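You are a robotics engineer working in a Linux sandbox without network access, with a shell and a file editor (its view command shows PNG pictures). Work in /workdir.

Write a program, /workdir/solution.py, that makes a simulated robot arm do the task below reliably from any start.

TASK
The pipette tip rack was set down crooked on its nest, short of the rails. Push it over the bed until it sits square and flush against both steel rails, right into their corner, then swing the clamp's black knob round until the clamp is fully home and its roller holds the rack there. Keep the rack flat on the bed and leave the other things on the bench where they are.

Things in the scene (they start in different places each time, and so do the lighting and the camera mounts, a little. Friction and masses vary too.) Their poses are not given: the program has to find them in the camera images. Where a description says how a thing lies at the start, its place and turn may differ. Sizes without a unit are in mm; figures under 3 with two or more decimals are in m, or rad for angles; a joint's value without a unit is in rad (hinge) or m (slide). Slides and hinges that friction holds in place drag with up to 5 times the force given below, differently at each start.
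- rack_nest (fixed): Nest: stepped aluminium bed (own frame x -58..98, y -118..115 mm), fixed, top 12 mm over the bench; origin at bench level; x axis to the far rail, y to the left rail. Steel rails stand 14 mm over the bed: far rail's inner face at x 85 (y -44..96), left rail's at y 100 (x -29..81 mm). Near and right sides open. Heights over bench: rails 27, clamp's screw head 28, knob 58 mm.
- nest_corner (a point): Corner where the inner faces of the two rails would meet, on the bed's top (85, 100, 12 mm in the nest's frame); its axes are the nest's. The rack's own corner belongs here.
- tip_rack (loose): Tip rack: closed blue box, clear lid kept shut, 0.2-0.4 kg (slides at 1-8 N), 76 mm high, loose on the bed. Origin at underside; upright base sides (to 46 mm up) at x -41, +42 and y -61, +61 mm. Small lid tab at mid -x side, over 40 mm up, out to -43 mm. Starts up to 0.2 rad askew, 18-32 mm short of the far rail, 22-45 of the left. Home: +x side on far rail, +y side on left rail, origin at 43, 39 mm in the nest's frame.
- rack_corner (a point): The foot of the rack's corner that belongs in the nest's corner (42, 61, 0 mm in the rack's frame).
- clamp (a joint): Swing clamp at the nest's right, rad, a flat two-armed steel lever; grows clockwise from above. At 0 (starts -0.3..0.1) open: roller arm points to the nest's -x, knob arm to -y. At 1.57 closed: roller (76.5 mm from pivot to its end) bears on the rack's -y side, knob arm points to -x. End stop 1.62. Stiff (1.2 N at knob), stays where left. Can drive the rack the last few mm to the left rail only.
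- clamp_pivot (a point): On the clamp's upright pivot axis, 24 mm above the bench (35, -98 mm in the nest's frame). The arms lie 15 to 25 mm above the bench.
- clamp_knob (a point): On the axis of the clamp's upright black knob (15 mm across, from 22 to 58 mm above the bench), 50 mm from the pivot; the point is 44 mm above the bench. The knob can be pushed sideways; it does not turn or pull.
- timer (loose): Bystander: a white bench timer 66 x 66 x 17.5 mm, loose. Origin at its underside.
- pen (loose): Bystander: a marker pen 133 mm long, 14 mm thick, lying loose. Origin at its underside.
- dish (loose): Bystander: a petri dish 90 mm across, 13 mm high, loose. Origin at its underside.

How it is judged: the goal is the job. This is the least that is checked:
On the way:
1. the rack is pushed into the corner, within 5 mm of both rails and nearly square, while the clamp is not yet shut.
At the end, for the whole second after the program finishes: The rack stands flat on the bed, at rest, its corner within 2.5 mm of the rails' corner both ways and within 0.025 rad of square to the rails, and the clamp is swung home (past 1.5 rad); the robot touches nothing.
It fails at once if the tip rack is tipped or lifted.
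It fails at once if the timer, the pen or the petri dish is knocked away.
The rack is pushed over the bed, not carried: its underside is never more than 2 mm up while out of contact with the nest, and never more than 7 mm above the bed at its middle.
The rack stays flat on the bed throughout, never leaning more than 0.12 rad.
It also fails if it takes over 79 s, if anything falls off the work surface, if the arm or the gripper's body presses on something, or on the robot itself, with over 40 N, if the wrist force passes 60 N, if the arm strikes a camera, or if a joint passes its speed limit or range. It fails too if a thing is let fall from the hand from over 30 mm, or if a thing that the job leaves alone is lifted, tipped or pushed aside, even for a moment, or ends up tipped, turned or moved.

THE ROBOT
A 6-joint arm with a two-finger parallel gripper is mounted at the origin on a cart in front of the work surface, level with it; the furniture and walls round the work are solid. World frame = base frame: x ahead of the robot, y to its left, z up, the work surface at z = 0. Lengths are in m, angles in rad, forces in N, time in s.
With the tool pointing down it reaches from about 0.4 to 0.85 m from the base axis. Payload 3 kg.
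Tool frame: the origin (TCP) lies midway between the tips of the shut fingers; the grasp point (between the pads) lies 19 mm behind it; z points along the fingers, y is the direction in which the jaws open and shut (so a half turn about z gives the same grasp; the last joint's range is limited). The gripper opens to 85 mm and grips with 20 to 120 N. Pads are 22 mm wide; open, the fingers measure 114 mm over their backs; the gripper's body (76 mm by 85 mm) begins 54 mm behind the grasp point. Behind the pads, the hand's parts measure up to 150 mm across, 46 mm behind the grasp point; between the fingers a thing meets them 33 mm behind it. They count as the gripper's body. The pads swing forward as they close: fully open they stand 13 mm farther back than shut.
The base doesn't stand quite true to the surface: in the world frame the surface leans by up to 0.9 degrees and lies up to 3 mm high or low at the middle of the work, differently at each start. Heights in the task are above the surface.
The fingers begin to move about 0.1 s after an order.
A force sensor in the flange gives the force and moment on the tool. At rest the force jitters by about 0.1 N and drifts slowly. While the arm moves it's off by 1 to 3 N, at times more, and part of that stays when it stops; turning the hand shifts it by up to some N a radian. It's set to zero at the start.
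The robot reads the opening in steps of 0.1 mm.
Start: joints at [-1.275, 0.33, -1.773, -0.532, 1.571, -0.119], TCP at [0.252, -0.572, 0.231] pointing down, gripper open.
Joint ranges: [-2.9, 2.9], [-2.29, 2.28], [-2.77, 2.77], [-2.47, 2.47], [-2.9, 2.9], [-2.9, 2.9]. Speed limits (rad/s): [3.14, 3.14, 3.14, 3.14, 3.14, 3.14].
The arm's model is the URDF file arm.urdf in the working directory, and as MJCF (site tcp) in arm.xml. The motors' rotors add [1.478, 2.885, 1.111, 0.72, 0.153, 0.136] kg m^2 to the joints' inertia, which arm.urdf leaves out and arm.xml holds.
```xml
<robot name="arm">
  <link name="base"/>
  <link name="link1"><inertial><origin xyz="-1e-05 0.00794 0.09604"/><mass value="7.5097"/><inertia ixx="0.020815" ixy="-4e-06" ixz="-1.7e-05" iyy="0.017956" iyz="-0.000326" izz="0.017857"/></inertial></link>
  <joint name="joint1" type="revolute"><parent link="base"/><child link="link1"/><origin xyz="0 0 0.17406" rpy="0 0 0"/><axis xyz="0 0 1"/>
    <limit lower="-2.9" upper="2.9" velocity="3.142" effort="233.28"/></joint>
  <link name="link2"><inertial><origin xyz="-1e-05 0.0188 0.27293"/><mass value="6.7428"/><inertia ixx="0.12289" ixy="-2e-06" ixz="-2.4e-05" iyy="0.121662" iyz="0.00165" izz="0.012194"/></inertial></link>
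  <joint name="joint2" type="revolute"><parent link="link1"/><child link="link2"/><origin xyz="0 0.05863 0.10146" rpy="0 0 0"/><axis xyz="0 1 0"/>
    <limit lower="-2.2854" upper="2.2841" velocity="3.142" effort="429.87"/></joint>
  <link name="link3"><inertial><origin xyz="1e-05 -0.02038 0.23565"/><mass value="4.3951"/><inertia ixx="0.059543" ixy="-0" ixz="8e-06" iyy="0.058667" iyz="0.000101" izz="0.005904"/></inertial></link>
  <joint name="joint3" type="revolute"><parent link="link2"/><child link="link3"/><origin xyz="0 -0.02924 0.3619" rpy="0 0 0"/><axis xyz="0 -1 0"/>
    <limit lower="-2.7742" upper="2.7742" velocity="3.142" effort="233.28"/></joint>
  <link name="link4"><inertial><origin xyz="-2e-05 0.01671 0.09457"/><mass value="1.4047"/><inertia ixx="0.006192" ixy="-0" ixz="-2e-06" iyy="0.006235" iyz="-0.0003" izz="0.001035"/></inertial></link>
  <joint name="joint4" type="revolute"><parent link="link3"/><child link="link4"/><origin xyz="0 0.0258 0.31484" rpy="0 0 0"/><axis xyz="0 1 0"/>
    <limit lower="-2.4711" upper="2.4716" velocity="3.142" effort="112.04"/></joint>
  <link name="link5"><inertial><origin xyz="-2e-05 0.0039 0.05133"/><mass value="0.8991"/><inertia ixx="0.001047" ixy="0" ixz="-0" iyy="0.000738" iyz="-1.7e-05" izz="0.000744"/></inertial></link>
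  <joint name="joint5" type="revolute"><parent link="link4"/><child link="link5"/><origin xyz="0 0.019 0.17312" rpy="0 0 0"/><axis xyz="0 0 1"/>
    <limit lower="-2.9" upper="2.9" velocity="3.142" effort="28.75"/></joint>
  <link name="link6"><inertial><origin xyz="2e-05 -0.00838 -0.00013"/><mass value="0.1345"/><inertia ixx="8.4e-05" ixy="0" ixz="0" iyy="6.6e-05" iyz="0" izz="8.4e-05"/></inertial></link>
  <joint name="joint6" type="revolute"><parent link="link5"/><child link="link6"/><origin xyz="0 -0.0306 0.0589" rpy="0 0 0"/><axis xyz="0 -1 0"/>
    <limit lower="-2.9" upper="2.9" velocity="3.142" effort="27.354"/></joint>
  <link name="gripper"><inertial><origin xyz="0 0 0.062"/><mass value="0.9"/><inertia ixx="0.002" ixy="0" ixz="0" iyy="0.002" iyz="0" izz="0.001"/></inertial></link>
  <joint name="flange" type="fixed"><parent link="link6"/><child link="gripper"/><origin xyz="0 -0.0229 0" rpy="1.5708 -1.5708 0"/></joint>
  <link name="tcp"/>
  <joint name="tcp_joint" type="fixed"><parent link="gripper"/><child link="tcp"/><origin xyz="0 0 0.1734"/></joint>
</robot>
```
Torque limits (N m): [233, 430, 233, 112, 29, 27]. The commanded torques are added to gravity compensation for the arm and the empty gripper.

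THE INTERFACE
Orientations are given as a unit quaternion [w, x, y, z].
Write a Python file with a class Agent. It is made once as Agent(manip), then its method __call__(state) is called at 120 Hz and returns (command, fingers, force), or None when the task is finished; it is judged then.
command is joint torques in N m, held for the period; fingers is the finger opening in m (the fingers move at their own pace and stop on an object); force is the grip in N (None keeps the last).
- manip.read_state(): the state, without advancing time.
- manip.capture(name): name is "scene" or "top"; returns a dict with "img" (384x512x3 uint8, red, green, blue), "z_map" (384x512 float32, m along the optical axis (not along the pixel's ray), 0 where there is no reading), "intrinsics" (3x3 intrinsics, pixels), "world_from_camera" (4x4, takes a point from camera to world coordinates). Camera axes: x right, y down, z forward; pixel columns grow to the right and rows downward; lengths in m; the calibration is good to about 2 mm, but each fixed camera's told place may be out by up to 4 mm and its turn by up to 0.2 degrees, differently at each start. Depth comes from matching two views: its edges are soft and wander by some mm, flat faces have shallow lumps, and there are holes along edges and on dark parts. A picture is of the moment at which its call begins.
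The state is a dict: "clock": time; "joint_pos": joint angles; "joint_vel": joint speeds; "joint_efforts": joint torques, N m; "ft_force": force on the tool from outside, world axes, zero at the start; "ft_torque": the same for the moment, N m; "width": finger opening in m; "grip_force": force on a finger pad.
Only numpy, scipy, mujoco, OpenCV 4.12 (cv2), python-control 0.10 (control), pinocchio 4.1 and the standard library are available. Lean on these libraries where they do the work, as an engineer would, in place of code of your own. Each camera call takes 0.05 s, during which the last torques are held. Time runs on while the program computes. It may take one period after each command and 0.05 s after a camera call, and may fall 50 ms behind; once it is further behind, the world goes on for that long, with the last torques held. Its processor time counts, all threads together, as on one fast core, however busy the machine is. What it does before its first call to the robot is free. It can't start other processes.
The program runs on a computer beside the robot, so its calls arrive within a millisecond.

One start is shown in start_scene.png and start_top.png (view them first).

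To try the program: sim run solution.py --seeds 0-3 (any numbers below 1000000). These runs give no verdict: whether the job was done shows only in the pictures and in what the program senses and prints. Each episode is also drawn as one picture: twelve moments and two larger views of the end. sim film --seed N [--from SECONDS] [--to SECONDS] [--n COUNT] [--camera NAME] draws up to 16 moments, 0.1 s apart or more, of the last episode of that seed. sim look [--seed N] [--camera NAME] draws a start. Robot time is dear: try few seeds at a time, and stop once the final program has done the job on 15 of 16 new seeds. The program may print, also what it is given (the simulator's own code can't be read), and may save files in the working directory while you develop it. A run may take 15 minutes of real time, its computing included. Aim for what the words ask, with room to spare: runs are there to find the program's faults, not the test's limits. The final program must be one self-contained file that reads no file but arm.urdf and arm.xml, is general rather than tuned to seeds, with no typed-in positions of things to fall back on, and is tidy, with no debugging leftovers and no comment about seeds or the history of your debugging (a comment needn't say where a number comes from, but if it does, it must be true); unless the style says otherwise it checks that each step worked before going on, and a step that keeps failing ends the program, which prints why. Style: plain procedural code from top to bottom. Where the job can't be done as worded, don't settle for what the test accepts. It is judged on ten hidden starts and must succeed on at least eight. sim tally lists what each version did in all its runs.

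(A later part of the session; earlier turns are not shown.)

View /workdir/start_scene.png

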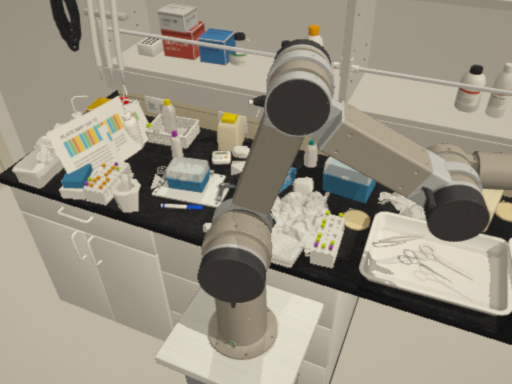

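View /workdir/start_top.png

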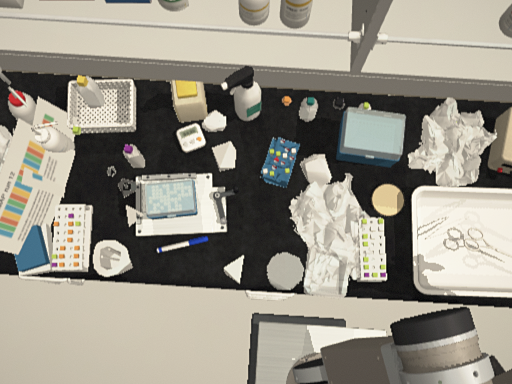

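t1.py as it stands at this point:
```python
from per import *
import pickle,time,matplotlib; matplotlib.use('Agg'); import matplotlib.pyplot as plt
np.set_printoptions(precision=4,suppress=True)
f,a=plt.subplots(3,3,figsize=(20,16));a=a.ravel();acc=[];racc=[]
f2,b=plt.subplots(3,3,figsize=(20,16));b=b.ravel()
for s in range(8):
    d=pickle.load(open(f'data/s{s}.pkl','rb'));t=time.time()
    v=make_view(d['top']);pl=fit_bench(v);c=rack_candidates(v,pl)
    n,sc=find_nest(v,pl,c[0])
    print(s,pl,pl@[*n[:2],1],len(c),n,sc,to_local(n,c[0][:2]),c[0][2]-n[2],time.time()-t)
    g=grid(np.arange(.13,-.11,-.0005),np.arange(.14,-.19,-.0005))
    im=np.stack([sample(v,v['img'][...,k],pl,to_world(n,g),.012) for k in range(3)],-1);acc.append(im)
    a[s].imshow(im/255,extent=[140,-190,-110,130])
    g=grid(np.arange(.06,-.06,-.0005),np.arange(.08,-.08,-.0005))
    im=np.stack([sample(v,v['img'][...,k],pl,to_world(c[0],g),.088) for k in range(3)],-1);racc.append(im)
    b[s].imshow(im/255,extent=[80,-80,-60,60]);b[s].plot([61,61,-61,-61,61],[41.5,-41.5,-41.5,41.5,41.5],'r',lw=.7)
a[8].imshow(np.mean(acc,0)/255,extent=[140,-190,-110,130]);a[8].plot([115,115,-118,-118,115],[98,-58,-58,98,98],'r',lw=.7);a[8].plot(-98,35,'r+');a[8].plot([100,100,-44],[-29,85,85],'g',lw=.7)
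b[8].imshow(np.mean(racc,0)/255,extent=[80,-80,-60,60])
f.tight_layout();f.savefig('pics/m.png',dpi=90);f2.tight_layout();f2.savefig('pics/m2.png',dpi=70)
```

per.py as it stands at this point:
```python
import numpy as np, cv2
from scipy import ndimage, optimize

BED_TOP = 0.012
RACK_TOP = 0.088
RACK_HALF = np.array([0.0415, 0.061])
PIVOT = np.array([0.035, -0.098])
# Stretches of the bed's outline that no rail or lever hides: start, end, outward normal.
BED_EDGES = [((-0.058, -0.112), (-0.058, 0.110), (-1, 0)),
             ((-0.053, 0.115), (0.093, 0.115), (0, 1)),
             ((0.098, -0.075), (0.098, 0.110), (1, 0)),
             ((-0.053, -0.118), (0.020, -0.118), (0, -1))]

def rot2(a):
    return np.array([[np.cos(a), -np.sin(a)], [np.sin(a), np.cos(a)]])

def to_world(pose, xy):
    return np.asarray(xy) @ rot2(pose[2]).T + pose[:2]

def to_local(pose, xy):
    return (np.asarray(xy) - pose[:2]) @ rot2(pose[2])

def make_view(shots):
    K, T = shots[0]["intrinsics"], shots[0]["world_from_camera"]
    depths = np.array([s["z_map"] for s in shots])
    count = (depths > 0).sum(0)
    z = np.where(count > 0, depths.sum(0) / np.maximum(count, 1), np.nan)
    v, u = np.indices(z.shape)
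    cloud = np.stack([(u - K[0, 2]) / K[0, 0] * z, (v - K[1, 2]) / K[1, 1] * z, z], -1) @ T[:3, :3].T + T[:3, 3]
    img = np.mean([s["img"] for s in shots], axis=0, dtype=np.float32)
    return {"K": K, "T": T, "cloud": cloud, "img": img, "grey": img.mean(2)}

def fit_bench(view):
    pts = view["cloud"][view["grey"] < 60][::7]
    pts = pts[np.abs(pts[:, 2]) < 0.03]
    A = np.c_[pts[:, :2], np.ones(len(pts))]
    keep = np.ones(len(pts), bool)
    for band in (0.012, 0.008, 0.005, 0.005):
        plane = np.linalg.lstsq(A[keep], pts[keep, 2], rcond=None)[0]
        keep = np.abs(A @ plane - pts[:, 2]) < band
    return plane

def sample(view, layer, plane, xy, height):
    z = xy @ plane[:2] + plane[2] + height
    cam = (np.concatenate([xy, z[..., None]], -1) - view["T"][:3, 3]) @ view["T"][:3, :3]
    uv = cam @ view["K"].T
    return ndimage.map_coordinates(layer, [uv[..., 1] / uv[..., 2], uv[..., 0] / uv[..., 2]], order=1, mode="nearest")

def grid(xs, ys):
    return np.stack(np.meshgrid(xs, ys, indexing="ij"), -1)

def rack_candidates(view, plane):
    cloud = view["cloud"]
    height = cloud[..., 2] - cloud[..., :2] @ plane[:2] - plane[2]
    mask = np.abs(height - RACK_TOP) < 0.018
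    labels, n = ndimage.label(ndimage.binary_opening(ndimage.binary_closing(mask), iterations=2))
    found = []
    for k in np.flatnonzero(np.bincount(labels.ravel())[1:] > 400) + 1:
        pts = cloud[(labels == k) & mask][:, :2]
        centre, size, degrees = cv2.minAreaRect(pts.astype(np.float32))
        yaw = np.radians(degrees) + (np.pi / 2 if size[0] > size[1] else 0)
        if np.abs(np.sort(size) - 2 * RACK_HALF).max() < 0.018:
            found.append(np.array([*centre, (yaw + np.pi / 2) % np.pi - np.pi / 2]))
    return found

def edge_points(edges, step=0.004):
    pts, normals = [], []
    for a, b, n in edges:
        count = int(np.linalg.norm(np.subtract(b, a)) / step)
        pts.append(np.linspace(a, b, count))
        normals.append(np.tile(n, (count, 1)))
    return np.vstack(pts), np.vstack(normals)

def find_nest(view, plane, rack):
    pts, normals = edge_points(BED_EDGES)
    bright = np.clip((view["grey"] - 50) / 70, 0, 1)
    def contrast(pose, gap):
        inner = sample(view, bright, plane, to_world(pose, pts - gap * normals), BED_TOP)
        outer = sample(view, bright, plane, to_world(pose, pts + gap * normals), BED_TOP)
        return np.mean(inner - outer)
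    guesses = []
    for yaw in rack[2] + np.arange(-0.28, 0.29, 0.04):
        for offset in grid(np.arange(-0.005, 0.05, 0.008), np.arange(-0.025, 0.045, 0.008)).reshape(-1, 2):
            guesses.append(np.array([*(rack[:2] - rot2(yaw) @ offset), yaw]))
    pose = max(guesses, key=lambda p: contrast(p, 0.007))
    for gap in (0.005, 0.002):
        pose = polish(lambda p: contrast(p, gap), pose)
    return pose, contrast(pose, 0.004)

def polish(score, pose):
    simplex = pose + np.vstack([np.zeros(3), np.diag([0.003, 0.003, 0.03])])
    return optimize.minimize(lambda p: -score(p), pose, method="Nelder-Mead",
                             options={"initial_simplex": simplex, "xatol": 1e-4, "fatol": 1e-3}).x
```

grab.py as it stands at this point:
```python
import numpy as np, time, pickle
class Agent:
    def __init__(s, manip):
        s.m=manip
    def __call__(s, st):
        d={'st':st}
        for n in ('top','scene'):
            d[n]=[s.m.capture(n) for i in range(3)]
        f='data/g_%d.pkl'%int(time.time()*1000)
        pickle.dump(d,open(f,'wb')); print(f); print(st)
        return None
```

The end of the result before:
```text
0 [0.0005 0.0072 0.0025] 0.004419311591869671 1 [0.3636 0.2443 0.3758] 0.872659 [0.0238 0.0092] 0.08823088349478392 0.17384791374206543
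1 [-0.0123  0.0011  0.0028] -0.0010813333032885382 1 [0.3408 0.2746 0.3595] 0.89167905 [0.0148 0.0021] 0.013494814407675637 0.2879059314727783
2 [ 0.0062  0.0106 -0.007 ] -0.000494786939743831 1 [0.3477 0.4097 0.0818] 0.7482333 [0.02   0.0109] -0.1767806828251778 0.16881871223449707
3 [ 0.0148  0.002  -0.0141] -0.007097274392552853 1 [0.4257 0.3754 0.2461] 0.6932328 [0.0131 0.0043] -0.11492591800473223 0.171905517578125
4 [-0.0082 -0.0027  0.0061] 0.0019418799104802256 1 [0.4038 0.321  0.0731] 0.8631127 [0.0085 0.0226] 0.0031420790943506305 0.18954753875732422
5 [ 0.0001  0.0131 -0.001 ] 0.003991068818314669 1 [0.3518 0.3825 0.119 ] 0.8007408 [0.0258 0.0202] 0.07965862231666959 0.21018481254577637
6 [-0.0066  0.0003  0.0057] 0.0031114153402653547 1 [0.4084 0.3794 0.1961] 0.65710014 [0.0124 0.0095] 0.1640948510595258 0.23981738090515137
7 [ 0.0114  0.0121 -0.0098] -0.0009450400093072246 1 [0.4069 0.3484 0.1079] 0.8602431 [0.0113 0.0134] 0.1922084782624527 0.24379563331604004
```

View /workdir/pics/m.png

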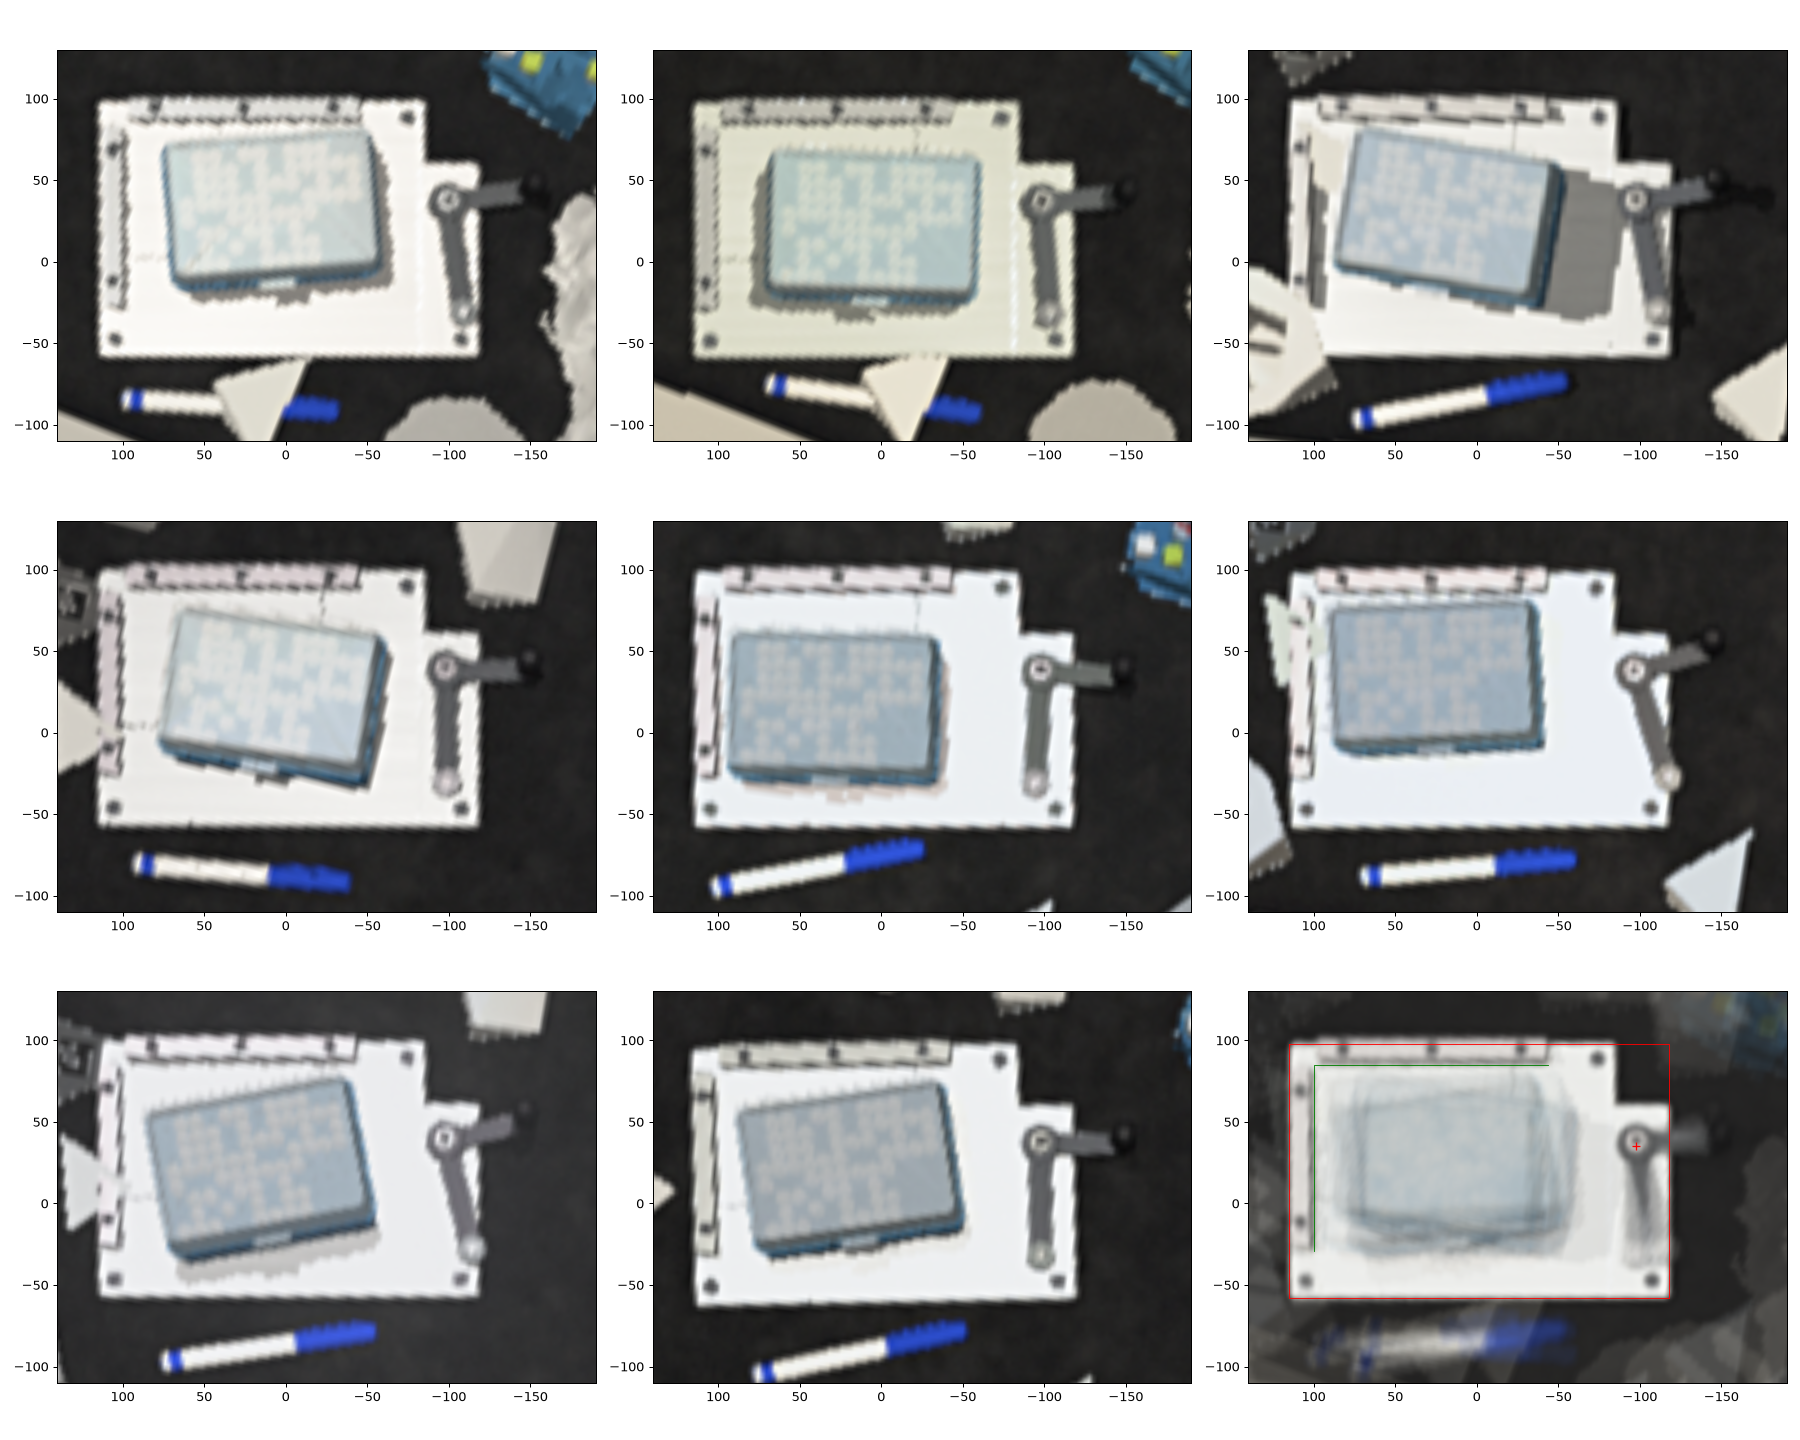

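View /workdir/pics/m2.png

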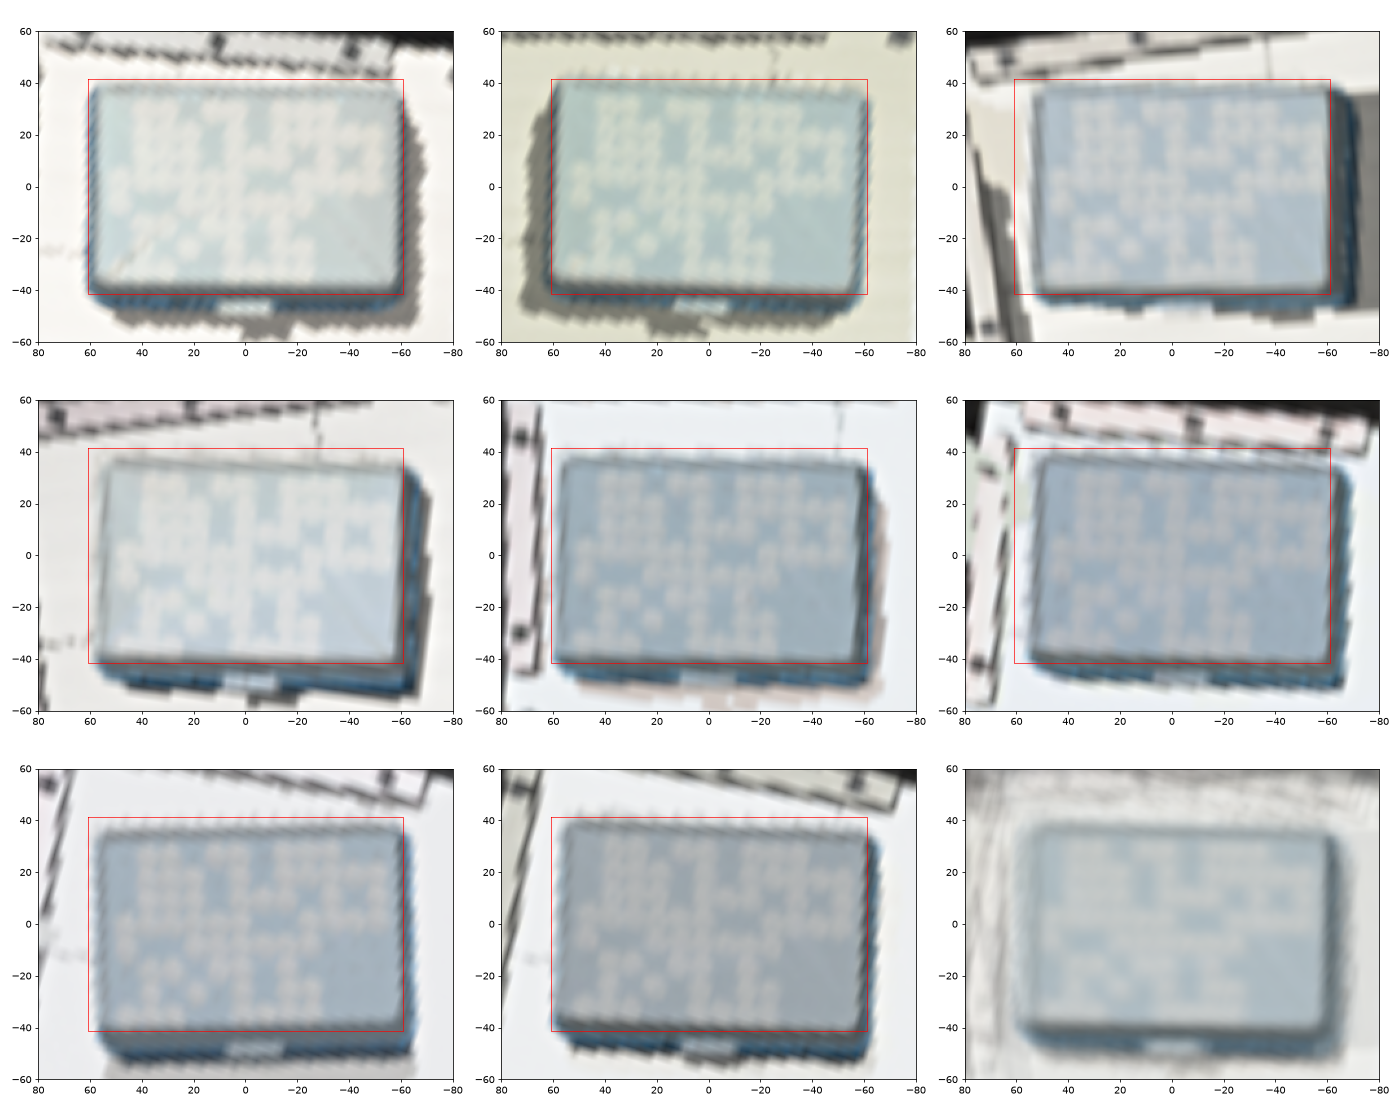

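```bash
cd /workdir; sed -i "s/; print(st)//; s/for n in ('top','scene')/for n in ('top',)/" grab.py; sim run grab.py --seeds 8-23 > g.log; python - <<'E'
import re,os
for s,f in re.findall(r'seed (\d+):.*?(data/g_\d+.pkl)',open('g.log').read(),re.S): os.rename(f,f'data/s{s}.pkl')
E
python - <<'E'
s=open('/workdir/per.py').read()
s=s[:s.index('def rack_candidates')]
s=s.replace(s[s.index('# Stretches'):s.index('def rot2')],'''LID_HALF = np.array([0.0385, 0.058])
# Stretches of the bed's outline, clockwise, that neither the far rail nor the lever hides.
BED_EDGES = np.array([[(-0.058, -0.112), (-0.058, 0.110)], [(-0.053, 0.115), (0.093, 0.115)],
                      [(0.098, 0.112), (0.098, 0.100)], [(0.098, -0.050), (0.098, -0.080)],
                      [(0.093, -0.085), (0.065, -0.085)], [(0.060, -0.090), (0.060, -0.114)],
                      [(0.020, -0.118), (-0.053, -0.118)]])
CORNERS = np.array([(-1, -1), (-1, 1), (1, 1), (1, -1)])

''')
s+='''
def edge_points(edges):
    """Points every 3 mm along clockwise edges, with their outward normals."""
    pts, normals = [], []
    for a, b in edges:
        length = np.linalg.norm(b - a)
        count = int(length / 0.003)
        pts.append(np.linspace(a, b, count))
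        normals.append(np.tile([a[1] - b[1], b[0] - a[0]] / length, (count, 1)))
    return np.vstack(pts), np.vstack(normals)


def snap_outline(view, layer, plane, pose, outline):
    """Move a pose until its outline lies where the layer drops from 1 to 0; also the share of it that fits."""
    for reach in (0.012, 0.009, 0.006, 0.005, 0.005):
        pts, normals = edge_points(outline(pose))
        across = pts[:, None] + np.linspace(-reach, reach, 21)[:, None] * normals[:, None]
        profile = sample(view, layer, plane, to_world(pose, across), BED_TOP)
        seen = (profile[:, :2].mean(1) > 0.7) & (profile[:, -2:].mean(1) < 0.3)
        if seen.sum() < 20:
            return pose, 0.0
        offset = (2 * profile.mean(1) - 1)[seen] * reach
        A = np.c_[normals, pts[:, 0] * normals[:, 1] - pts[:, 1] * normals[:, 0]][seen]
        fit = optimize.least_squares(lambda d: A @ d - offset, np.zeros(3), jac=lambda d: A,
                                     loss="soft_l1", f_scale=0.001, gtol=1e-12)
        pose = np.array([*to_world(pose, fit.x[:2]), pose[2] + fit.x[2]])
    return pose, np.sum(np.abs(fit.fun) < 0.002) / len(pts)


def rack_outline(view, plane, pose):
    """Edges of the rack's silhouette as the camera casts it on the bed, in the rack's frame."""
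    eye = to_local(pose, view["T"][:2, 3])
    eye_height = view["T"][2, 3] - surface_z(plane, pose[:2]) - BED_TOP
    rings = [eye + (CORNERS * half - eye) * eye_height / (eye_height - height)
             for half, height in ((RACK_HALF, 0), (RACK_HALF, 0.046), (LID_HALF, RACK_TOP - BED_TOP))]
    hull = cv2.convexHull(np.vstack(rings).astype(np.float32), clockwise=True)[:, 0].astype(float)
    sides = [(a, b) for a, b in zip(hull, np.roll(hull, -1, 0)) if np.linalg.norm(b - a) > 0.04]
    return [(a + 0.08 * (b - a), b - 0.08 * (b - a)) for a, b in sides]


def surface_z(plane, xy):
    return xy @ plane[:2] + plane[2]


def blueness(view):
    """Blue-against-red tint of each pixel, 0 for the light's own colour."""
    img = view["img"] + 10
    tint = np.log((img[..., 1] + img[..., 2]) / (2 * img[..., 0]))
    return tint - np.median(tint[view["grey"] > 180])


def rack_candidates(view, plane):
    """Rough poses of the bluish patches that have the height and size of the rack's lid."""
    cloud = view["cloud"]
    height = cloud[..., 2] - surface_z(plane, cloud[..., :2])
    mask = (np.abs(height - RACK_TOP) < 0.018)
    tinted = ndimage.binary_closing(blueness(view) > 0.04, iterations=3)
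    labels, _ = ndimage.label(ndimage.binary_opening(ndimage.binary_closing(mask) & tinted, iterations=2))
    found = []
    for k in np.flatnonzero(np.bincount(labels.ravel())[1:] > 400) + 1:
        centre, size, degrees = cv2.minAreaRect(cloud[(labels == k) & mask][:, :2].astype(np.float32))
        yaw = np.radians(degrees) + (np.pi / 2 if size[0] > size[1] else 0)
        if np.abs(np.sort(size) - 2 * LID_HALF).max() < 0.02:
            found.append(np.array([*centre, (yaw + np.pi / 2) % np.pi - np.pi / 2]))
    return found


def fit_rack(view, plane, rough):
    layer = np.clip((blueness(view) - 0.01) / 0.06, 0, 1) 
    return snap_outline(view, layer, plane, rough, lambda pose: rack_outline(view, plane, pose))


def fit_nest(view, plane, rack):
    """Search round the rack for the bright bed's outline on the dark bench."""
    layer = np.clip((view["grey"] - 50) / 110, 0, 1)
    pts, normals = (a[::3] for a in edge_points(BED_EDGES))
    offsets = grid(np.arange(-0.010, 0.055, 0.006), np.arange(-0.025, 0.055, 0.006)).reshape(-1, 1, 2)
    best, rough = -np.inf, None
    for yaw in rack[2] + np.arange(-0.32, 0.33, 0.04):
        frame = np.array([*rack[:2], yaw])
        inner, outer = (sample(view, layer, plane, to_world(frame, pts + gap * normals - offsets), BED_TOP)
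                        for gap in (-0.006, 0.006))
        contrast = (inner - outer).mean(1)
        if contrast.max() > best:
            best, rough = contrast.max(), np.array([*to_world(frame, -offsets[contrast.argmax(), 0]), yaw])
    return snap_outline(view, layer, plane, rough, lambda pose: BED_EDGES)


def clamp_angle(view, plane, nest):
    """Angle at which the roller arm shows as a dark strip on the bed."""
    angles = np.arange(-0.45, 1.75, 0.01)
    scores = []
    strip = grid(np.arange(-0.056, -0.014, 0.002), [-0.009, -0.003, 0, 0.003, 0.009])
    for q in angles:
        grey = sample(view, view["grey"], plane, to_world(nest, PIVOT + strip @ rot2(-q).T), 0.024)
        scores.append(np.mean(grey[:, [0, 4]]) - np.mean(grey[:, 1:4]))
    return angles[np.argmax(scores)], max(scores)
'''
open('/workdir/per.py','w').write(s)
E
cat > t1.py <<'E'
from per import *
import pickle,time,matplotlib; matplotlib.use('Agg'); import matplotlib.pyplot as plt
np.set_printoptions(precision=4,suppress=True)
f,a=plt.subplots(6,4,figsize=(20,22));a=a.ravel();N=[]
for s in range(24):
    d=pickle.load(open(f'data/s{s}.pkl','rb'));t=time.time()
    v=make_view(d['top']);pl=fit_bench(v);c=rack_candidates(v,pl)
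    if not c: print(s,'none');continue
    n,sc=fit_nest(v,pl,c[0]);r,rs=fit_rack(v,pl,c[0]);q,qs=clamp_angle(v,pl,n);N.append(n)
    print(s,len(c),n,'r%.3f'%np.hypot(*n[:2]),'%.2f %.2f'%(sc,rs),to_local(n,r[:2]),'%.3f'%(r[2]-n[2]),r-c[0],'%.2f %.0f %.2f'%(q,qs,time.time()-t))
    g=grid(np.arange(.13,-.11,-.0005),np.arange(.14,-.19,-.0005))
    im=np.stack([sample(v,v['img'][...,k],pl,to_world(n,g),.012) for k in range(3)],-1)
    a[s].imshow(im/255,extent=[.140,-.190,-.110,.130]);a[s].axis('off')
    for e in BED_EDGES:a[s].plot(e[:,1],e[:,0],'r',lw=.7)
    for e in rack_outline(v,pl,r):e=to_local(n,to_world(r,np.array(e)));a[s].plot(e[:,1],e[:,0],'r',lw=.7)
    a[s].plot([-.098,-.098+.07*np.sin(q)],[.035,.035-.07*np.cos(q)],'y',lw=.7)
np.save('data/nests.npy',N)
f.tight_layout();f.savefig('pics/m.png',dpi=90)
E
python t1.py
```

View /workdir/pics/m.png

```text
0 1 [0.3634 0.2441 0.3788] r0.438 0.93 0.00 [0.0241 0.0093] 0.088 [0. 0. 0.] -0.14 141 0.09
1 1 [0.3403 0.2742 0.364 ] r0.437 0.89 0.00 [0.0155 0.0022] 0.009 [0. 0. 0.] -0.04 109 0.09
2 1 [0.3478 0.4097 0.0817] r0.537 0.79 0.24 [0.0214 0.0106] -0.256 [ 0.0015 -0.0001 -0.0796] -0.21 75 0.08
3 1 [0.4262 0.3754 0.2455] r0.568 0.88 0.00 [0.0115 0.0039] -0.153 [0. 0. 0.] -0.02 139 0.07
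4 1 [0.4038 0.3209 0.0748] r0.516 0.98 0.87 [0.0089 0.0245] -0.012 [ 0.0007  0.0019 -0.0138] 0.06 137 0.11
5 1 [0.3517 0.3824 0.1248] r0.520 0.82 0.42 [0.0261 0.0185] 0.103 [ 0.0017 -0.0004  0.0425] -0.26 99 0.12
6 1 [0.4089 0.3792 0.1978] r0.558 0.77 0.66 [0.0137 0.0103] 0.211 [0.0035 0.0015 0.0489] -0.23 103 0.12
7 1 [0.4044 0.3478 0.1289] r0.533 0.95 0.63 [0.0184 0.0145] 0.130 [ 0.0056  0.0022 -0.0033] 0.01 140 0.12
8 1 [0.3623 0.3801 0.3133] r0.525 0.86 0.44 [0.0206 0.0028] -0.049 [-0.0012 -0.0001 -0.0049] -0.22 105 0.12
9 1 [0.4255 0.4068 0.3057] r0.589 0.88 0.65 [0.0094 0.0112] 0.181 [ 0.0068  0.0013 -0.0332] -0.23 103 0.12
10 1 [0.3879 0.3543 0.0888] r0.525 0.92 0.00 [0.0162 0.0112] 0.105 [0. 0. 0.] 0.05 128 0.11
11 1 [0.3706 0.4164 0.0621] r0.557 0.90 0.87 [0.0136 0.0147] -0.151 [ 0.0033 -0.0009 -0.0582] 0.07 75 0.13
12 1 [0.4796 0.3494 0.2617] r0.593 0.85 0.39 [0.0237 0.0019] 0.194 [ 0.0021 -0.0013  0.1056] -0.02 140 0.13
13 1 [0.3607 0.3265 0.1468] r0.487 0.98 0.00 [0.0228 0.0057] -0.030 [0. 0. 0.] -0.13 143 0.13
14 1 [0.35   0.3508 0.3375] r0.496 0.95 0.00 [0.0198 0.008 ] 0.119 [0. 0. 0.] -0.09 148 0.14
15 1 [0.3704 0.4267 0.1769] r0.565 0.81 0.50 [0.0227 0.0065] 0.062 [ 0.0051  0.0048 -0.0099] -0.05 113 0.15
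16 1 [0.3988 0.375  0.3057] r0.547 0.90 0.64 [0.02   0.0091] -0.182 [ 0.0037  0.0002 -0.0494] 0.01 142 0.12
17 1 [0.369  0.3843 0.1735] r0.533 0.87 0.92 [0.0151 0.0023] 0.055 [0.0021 0.0005 0.0342] -0.02 136 0.10
18 1 [0.4185 0.3505 0.0786] r0.546 0.97 0.00 [ 0.0234 -0.0049] -0.074 [0. 0. 0.] -0.11 138 0.11
19 1 [0.4594 0.3637 0.0718] r0.586 0.86 0.94 [0.0162 0.0109] 0.021 [ 0.0015  0.0011 -0.0121] -0.17 142 0.12
20 1 [0.3716 0.2824 0.2011] r0.467 0.68 0.73 [0.0132 0.015 ] -0.129 [ 0.     -0.0009  0.0548] -0.13 80 0.12
21 1 [0.3502 0.3708 0.0567] r0.510 0.93 1.00 [ 0.011  -0.0034] 0.257 [ 0.002   0.0017 -0.0307] -0.06 107 0.12
22 1 [0.3927 0.4139 0.3294] r0.571 0.96 0.68 [0.0219 0.0122] 0.026 [ 0.0049 -0.0007  0.0351] -0.14 126 0.12
23 1 [0.3443 0.3586 0.0863] r0.497 0.92 0.65 [0.0217 0.0147] -0.105 [0.001  0.0025 0.0288] -0.02 101 0.12
```

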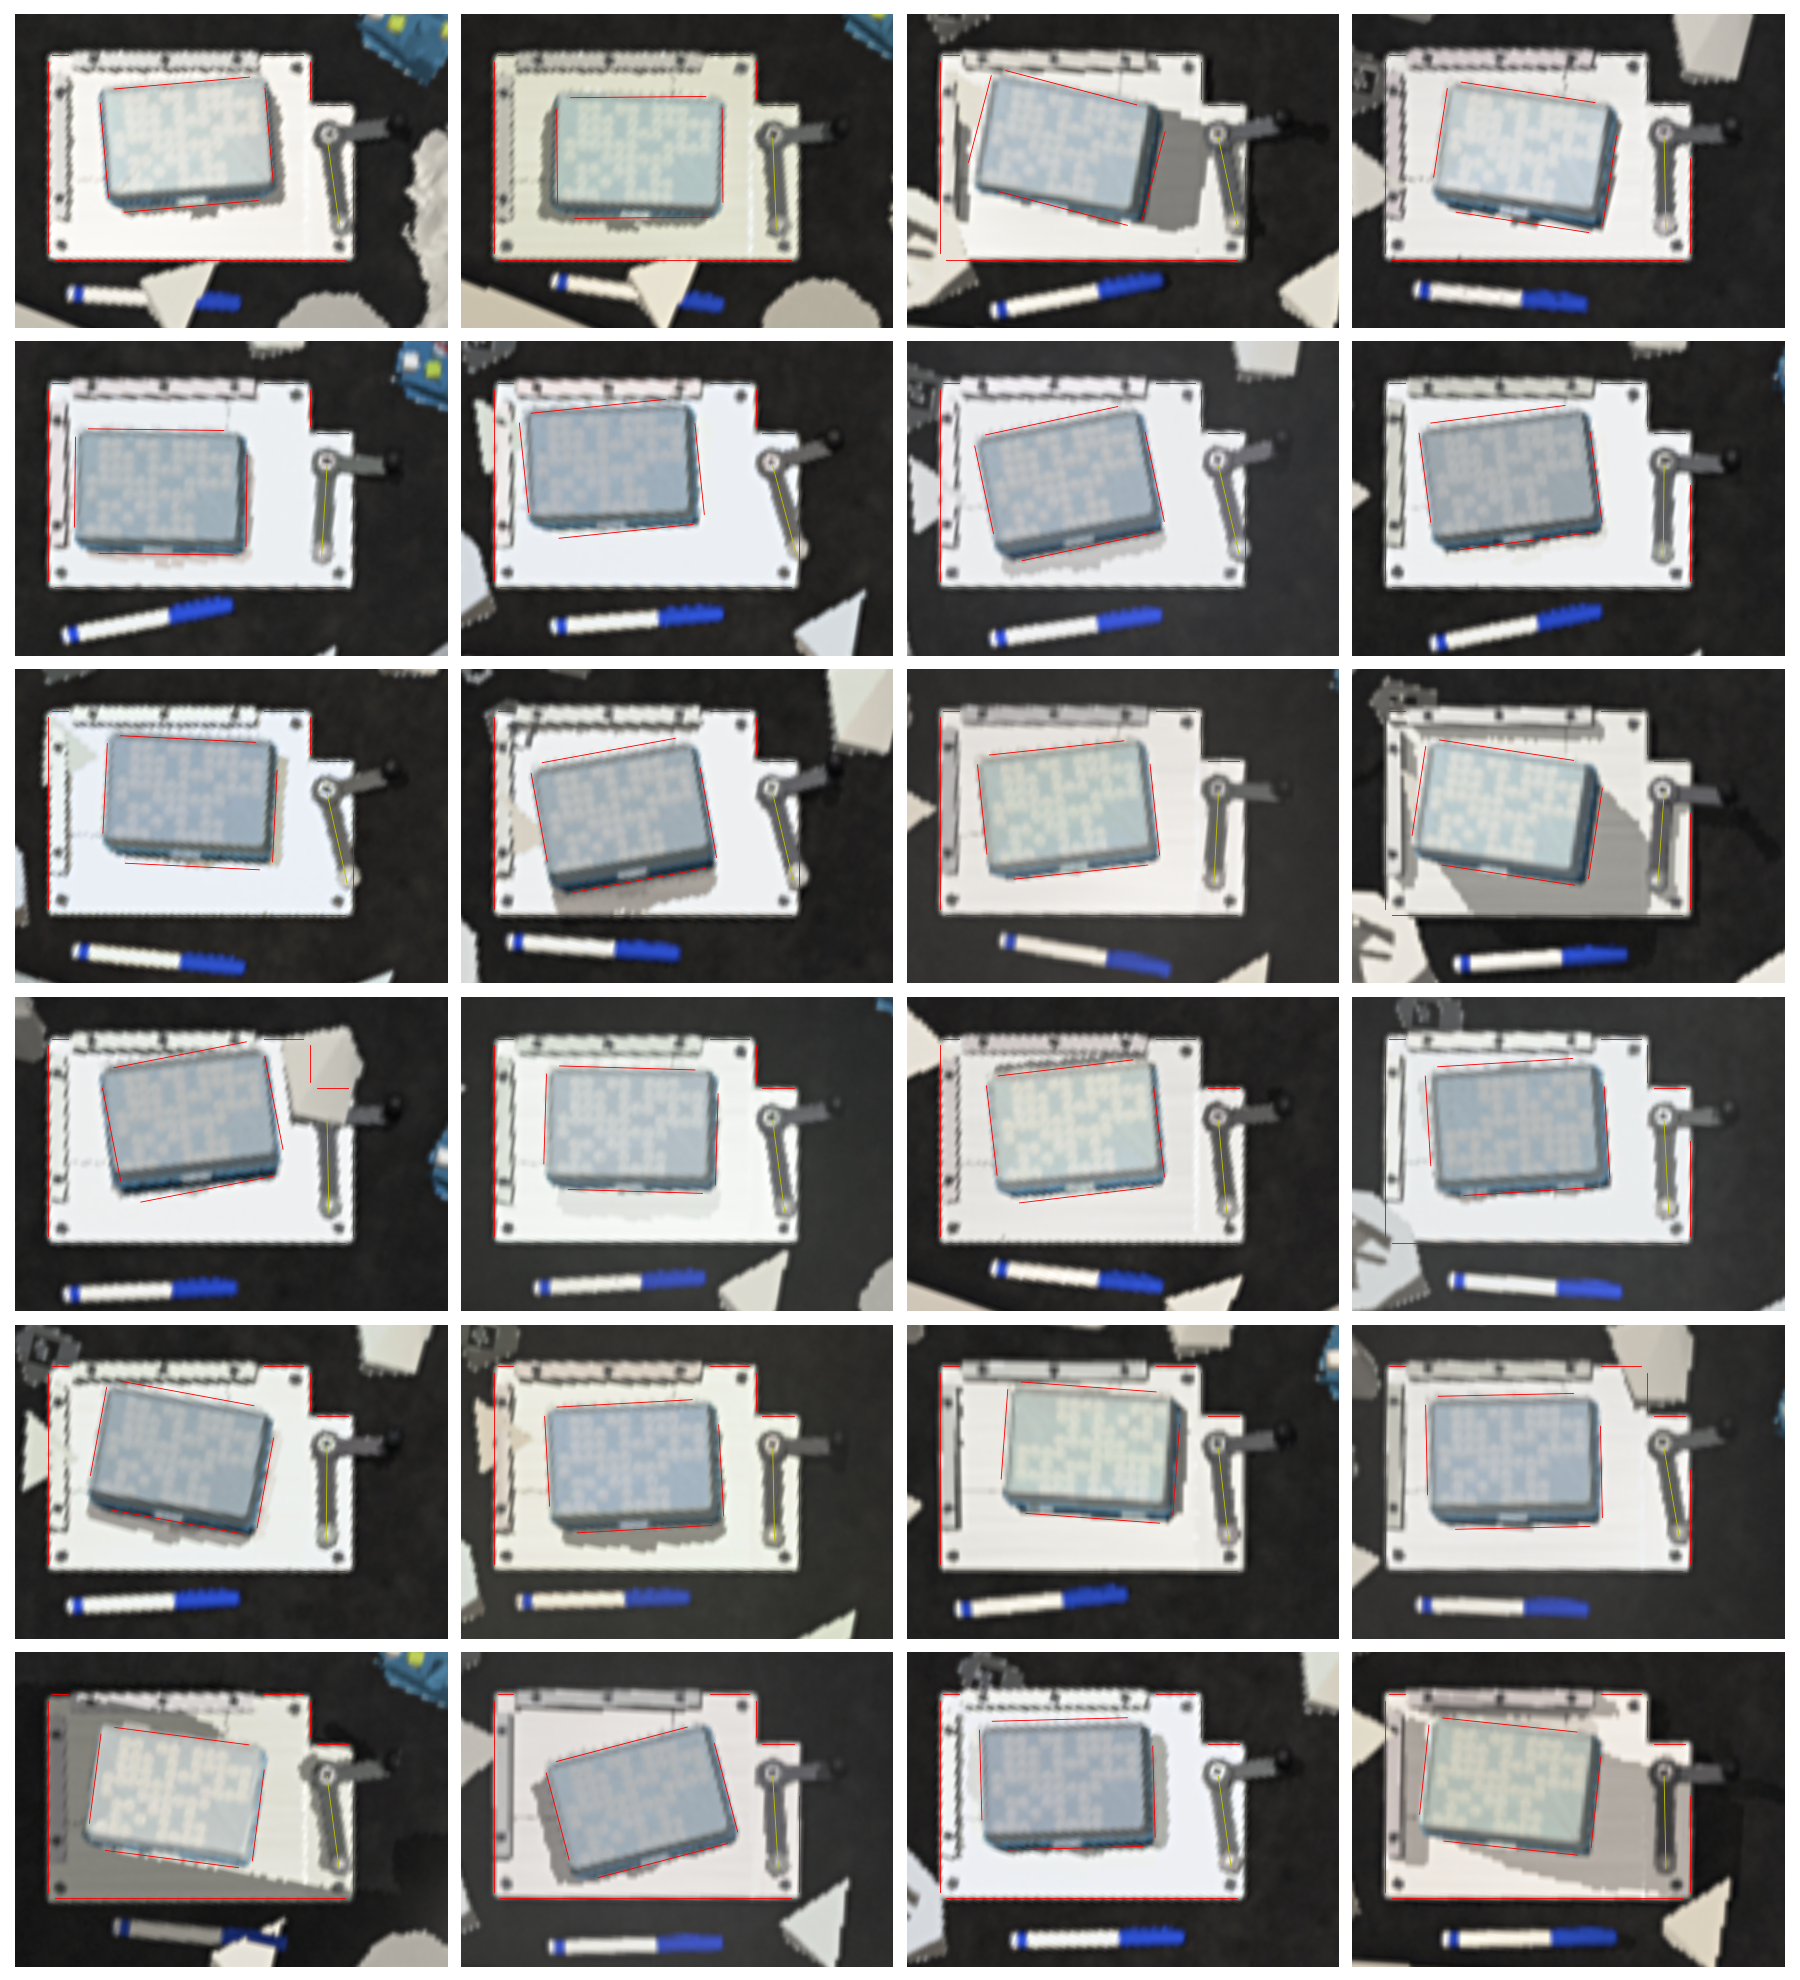

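```bash
cd /workdir; cat > t2.py <<'E'
from per import *
import pickle,time,matplotlib; matplotlib.use('Agg'); import matplotlib.pyplot as plt
f,a=plt.subplots(4,3,figsize=(20,20));a=a.ravel();N=np.load('data/nests.npy')
for i,s in enumerate((0,1,2,3,5,8,12,13,18,20,21,23)):
    d=pickle.load(open(f'data/s{s}.pkl','rb'));v=make_view(d['top']);pl=fit_bench(v);n=N[s]
    g=grid(np.arange(.13,-.08,-.0005),np.arange(.14,-.13,-.0005))
    I=v['img']+10;t=np.log((I[...,1]+I[...,2])/2/I[...,0])
    w=np.median(sample(v,t,pl,to_world(n,grid(np.arange(-.05,.09,.004),np.arange(-.11,.11,.004))),.012))
    im=sample(v,t,pl,to_world(n,g),.012)
    plt.colorbar(a[i].imshow(im,extent=[.140,-.130,-.08,.130],vmin=-.1,vmax=.3,cmap='turbo'));a[i].set_title(f'{s} {w:.3f}')
f.tight_layout();f.savefig('pics/m.png',dpi=80)
E
python t2.py
```

View /workdir/pics/m.png

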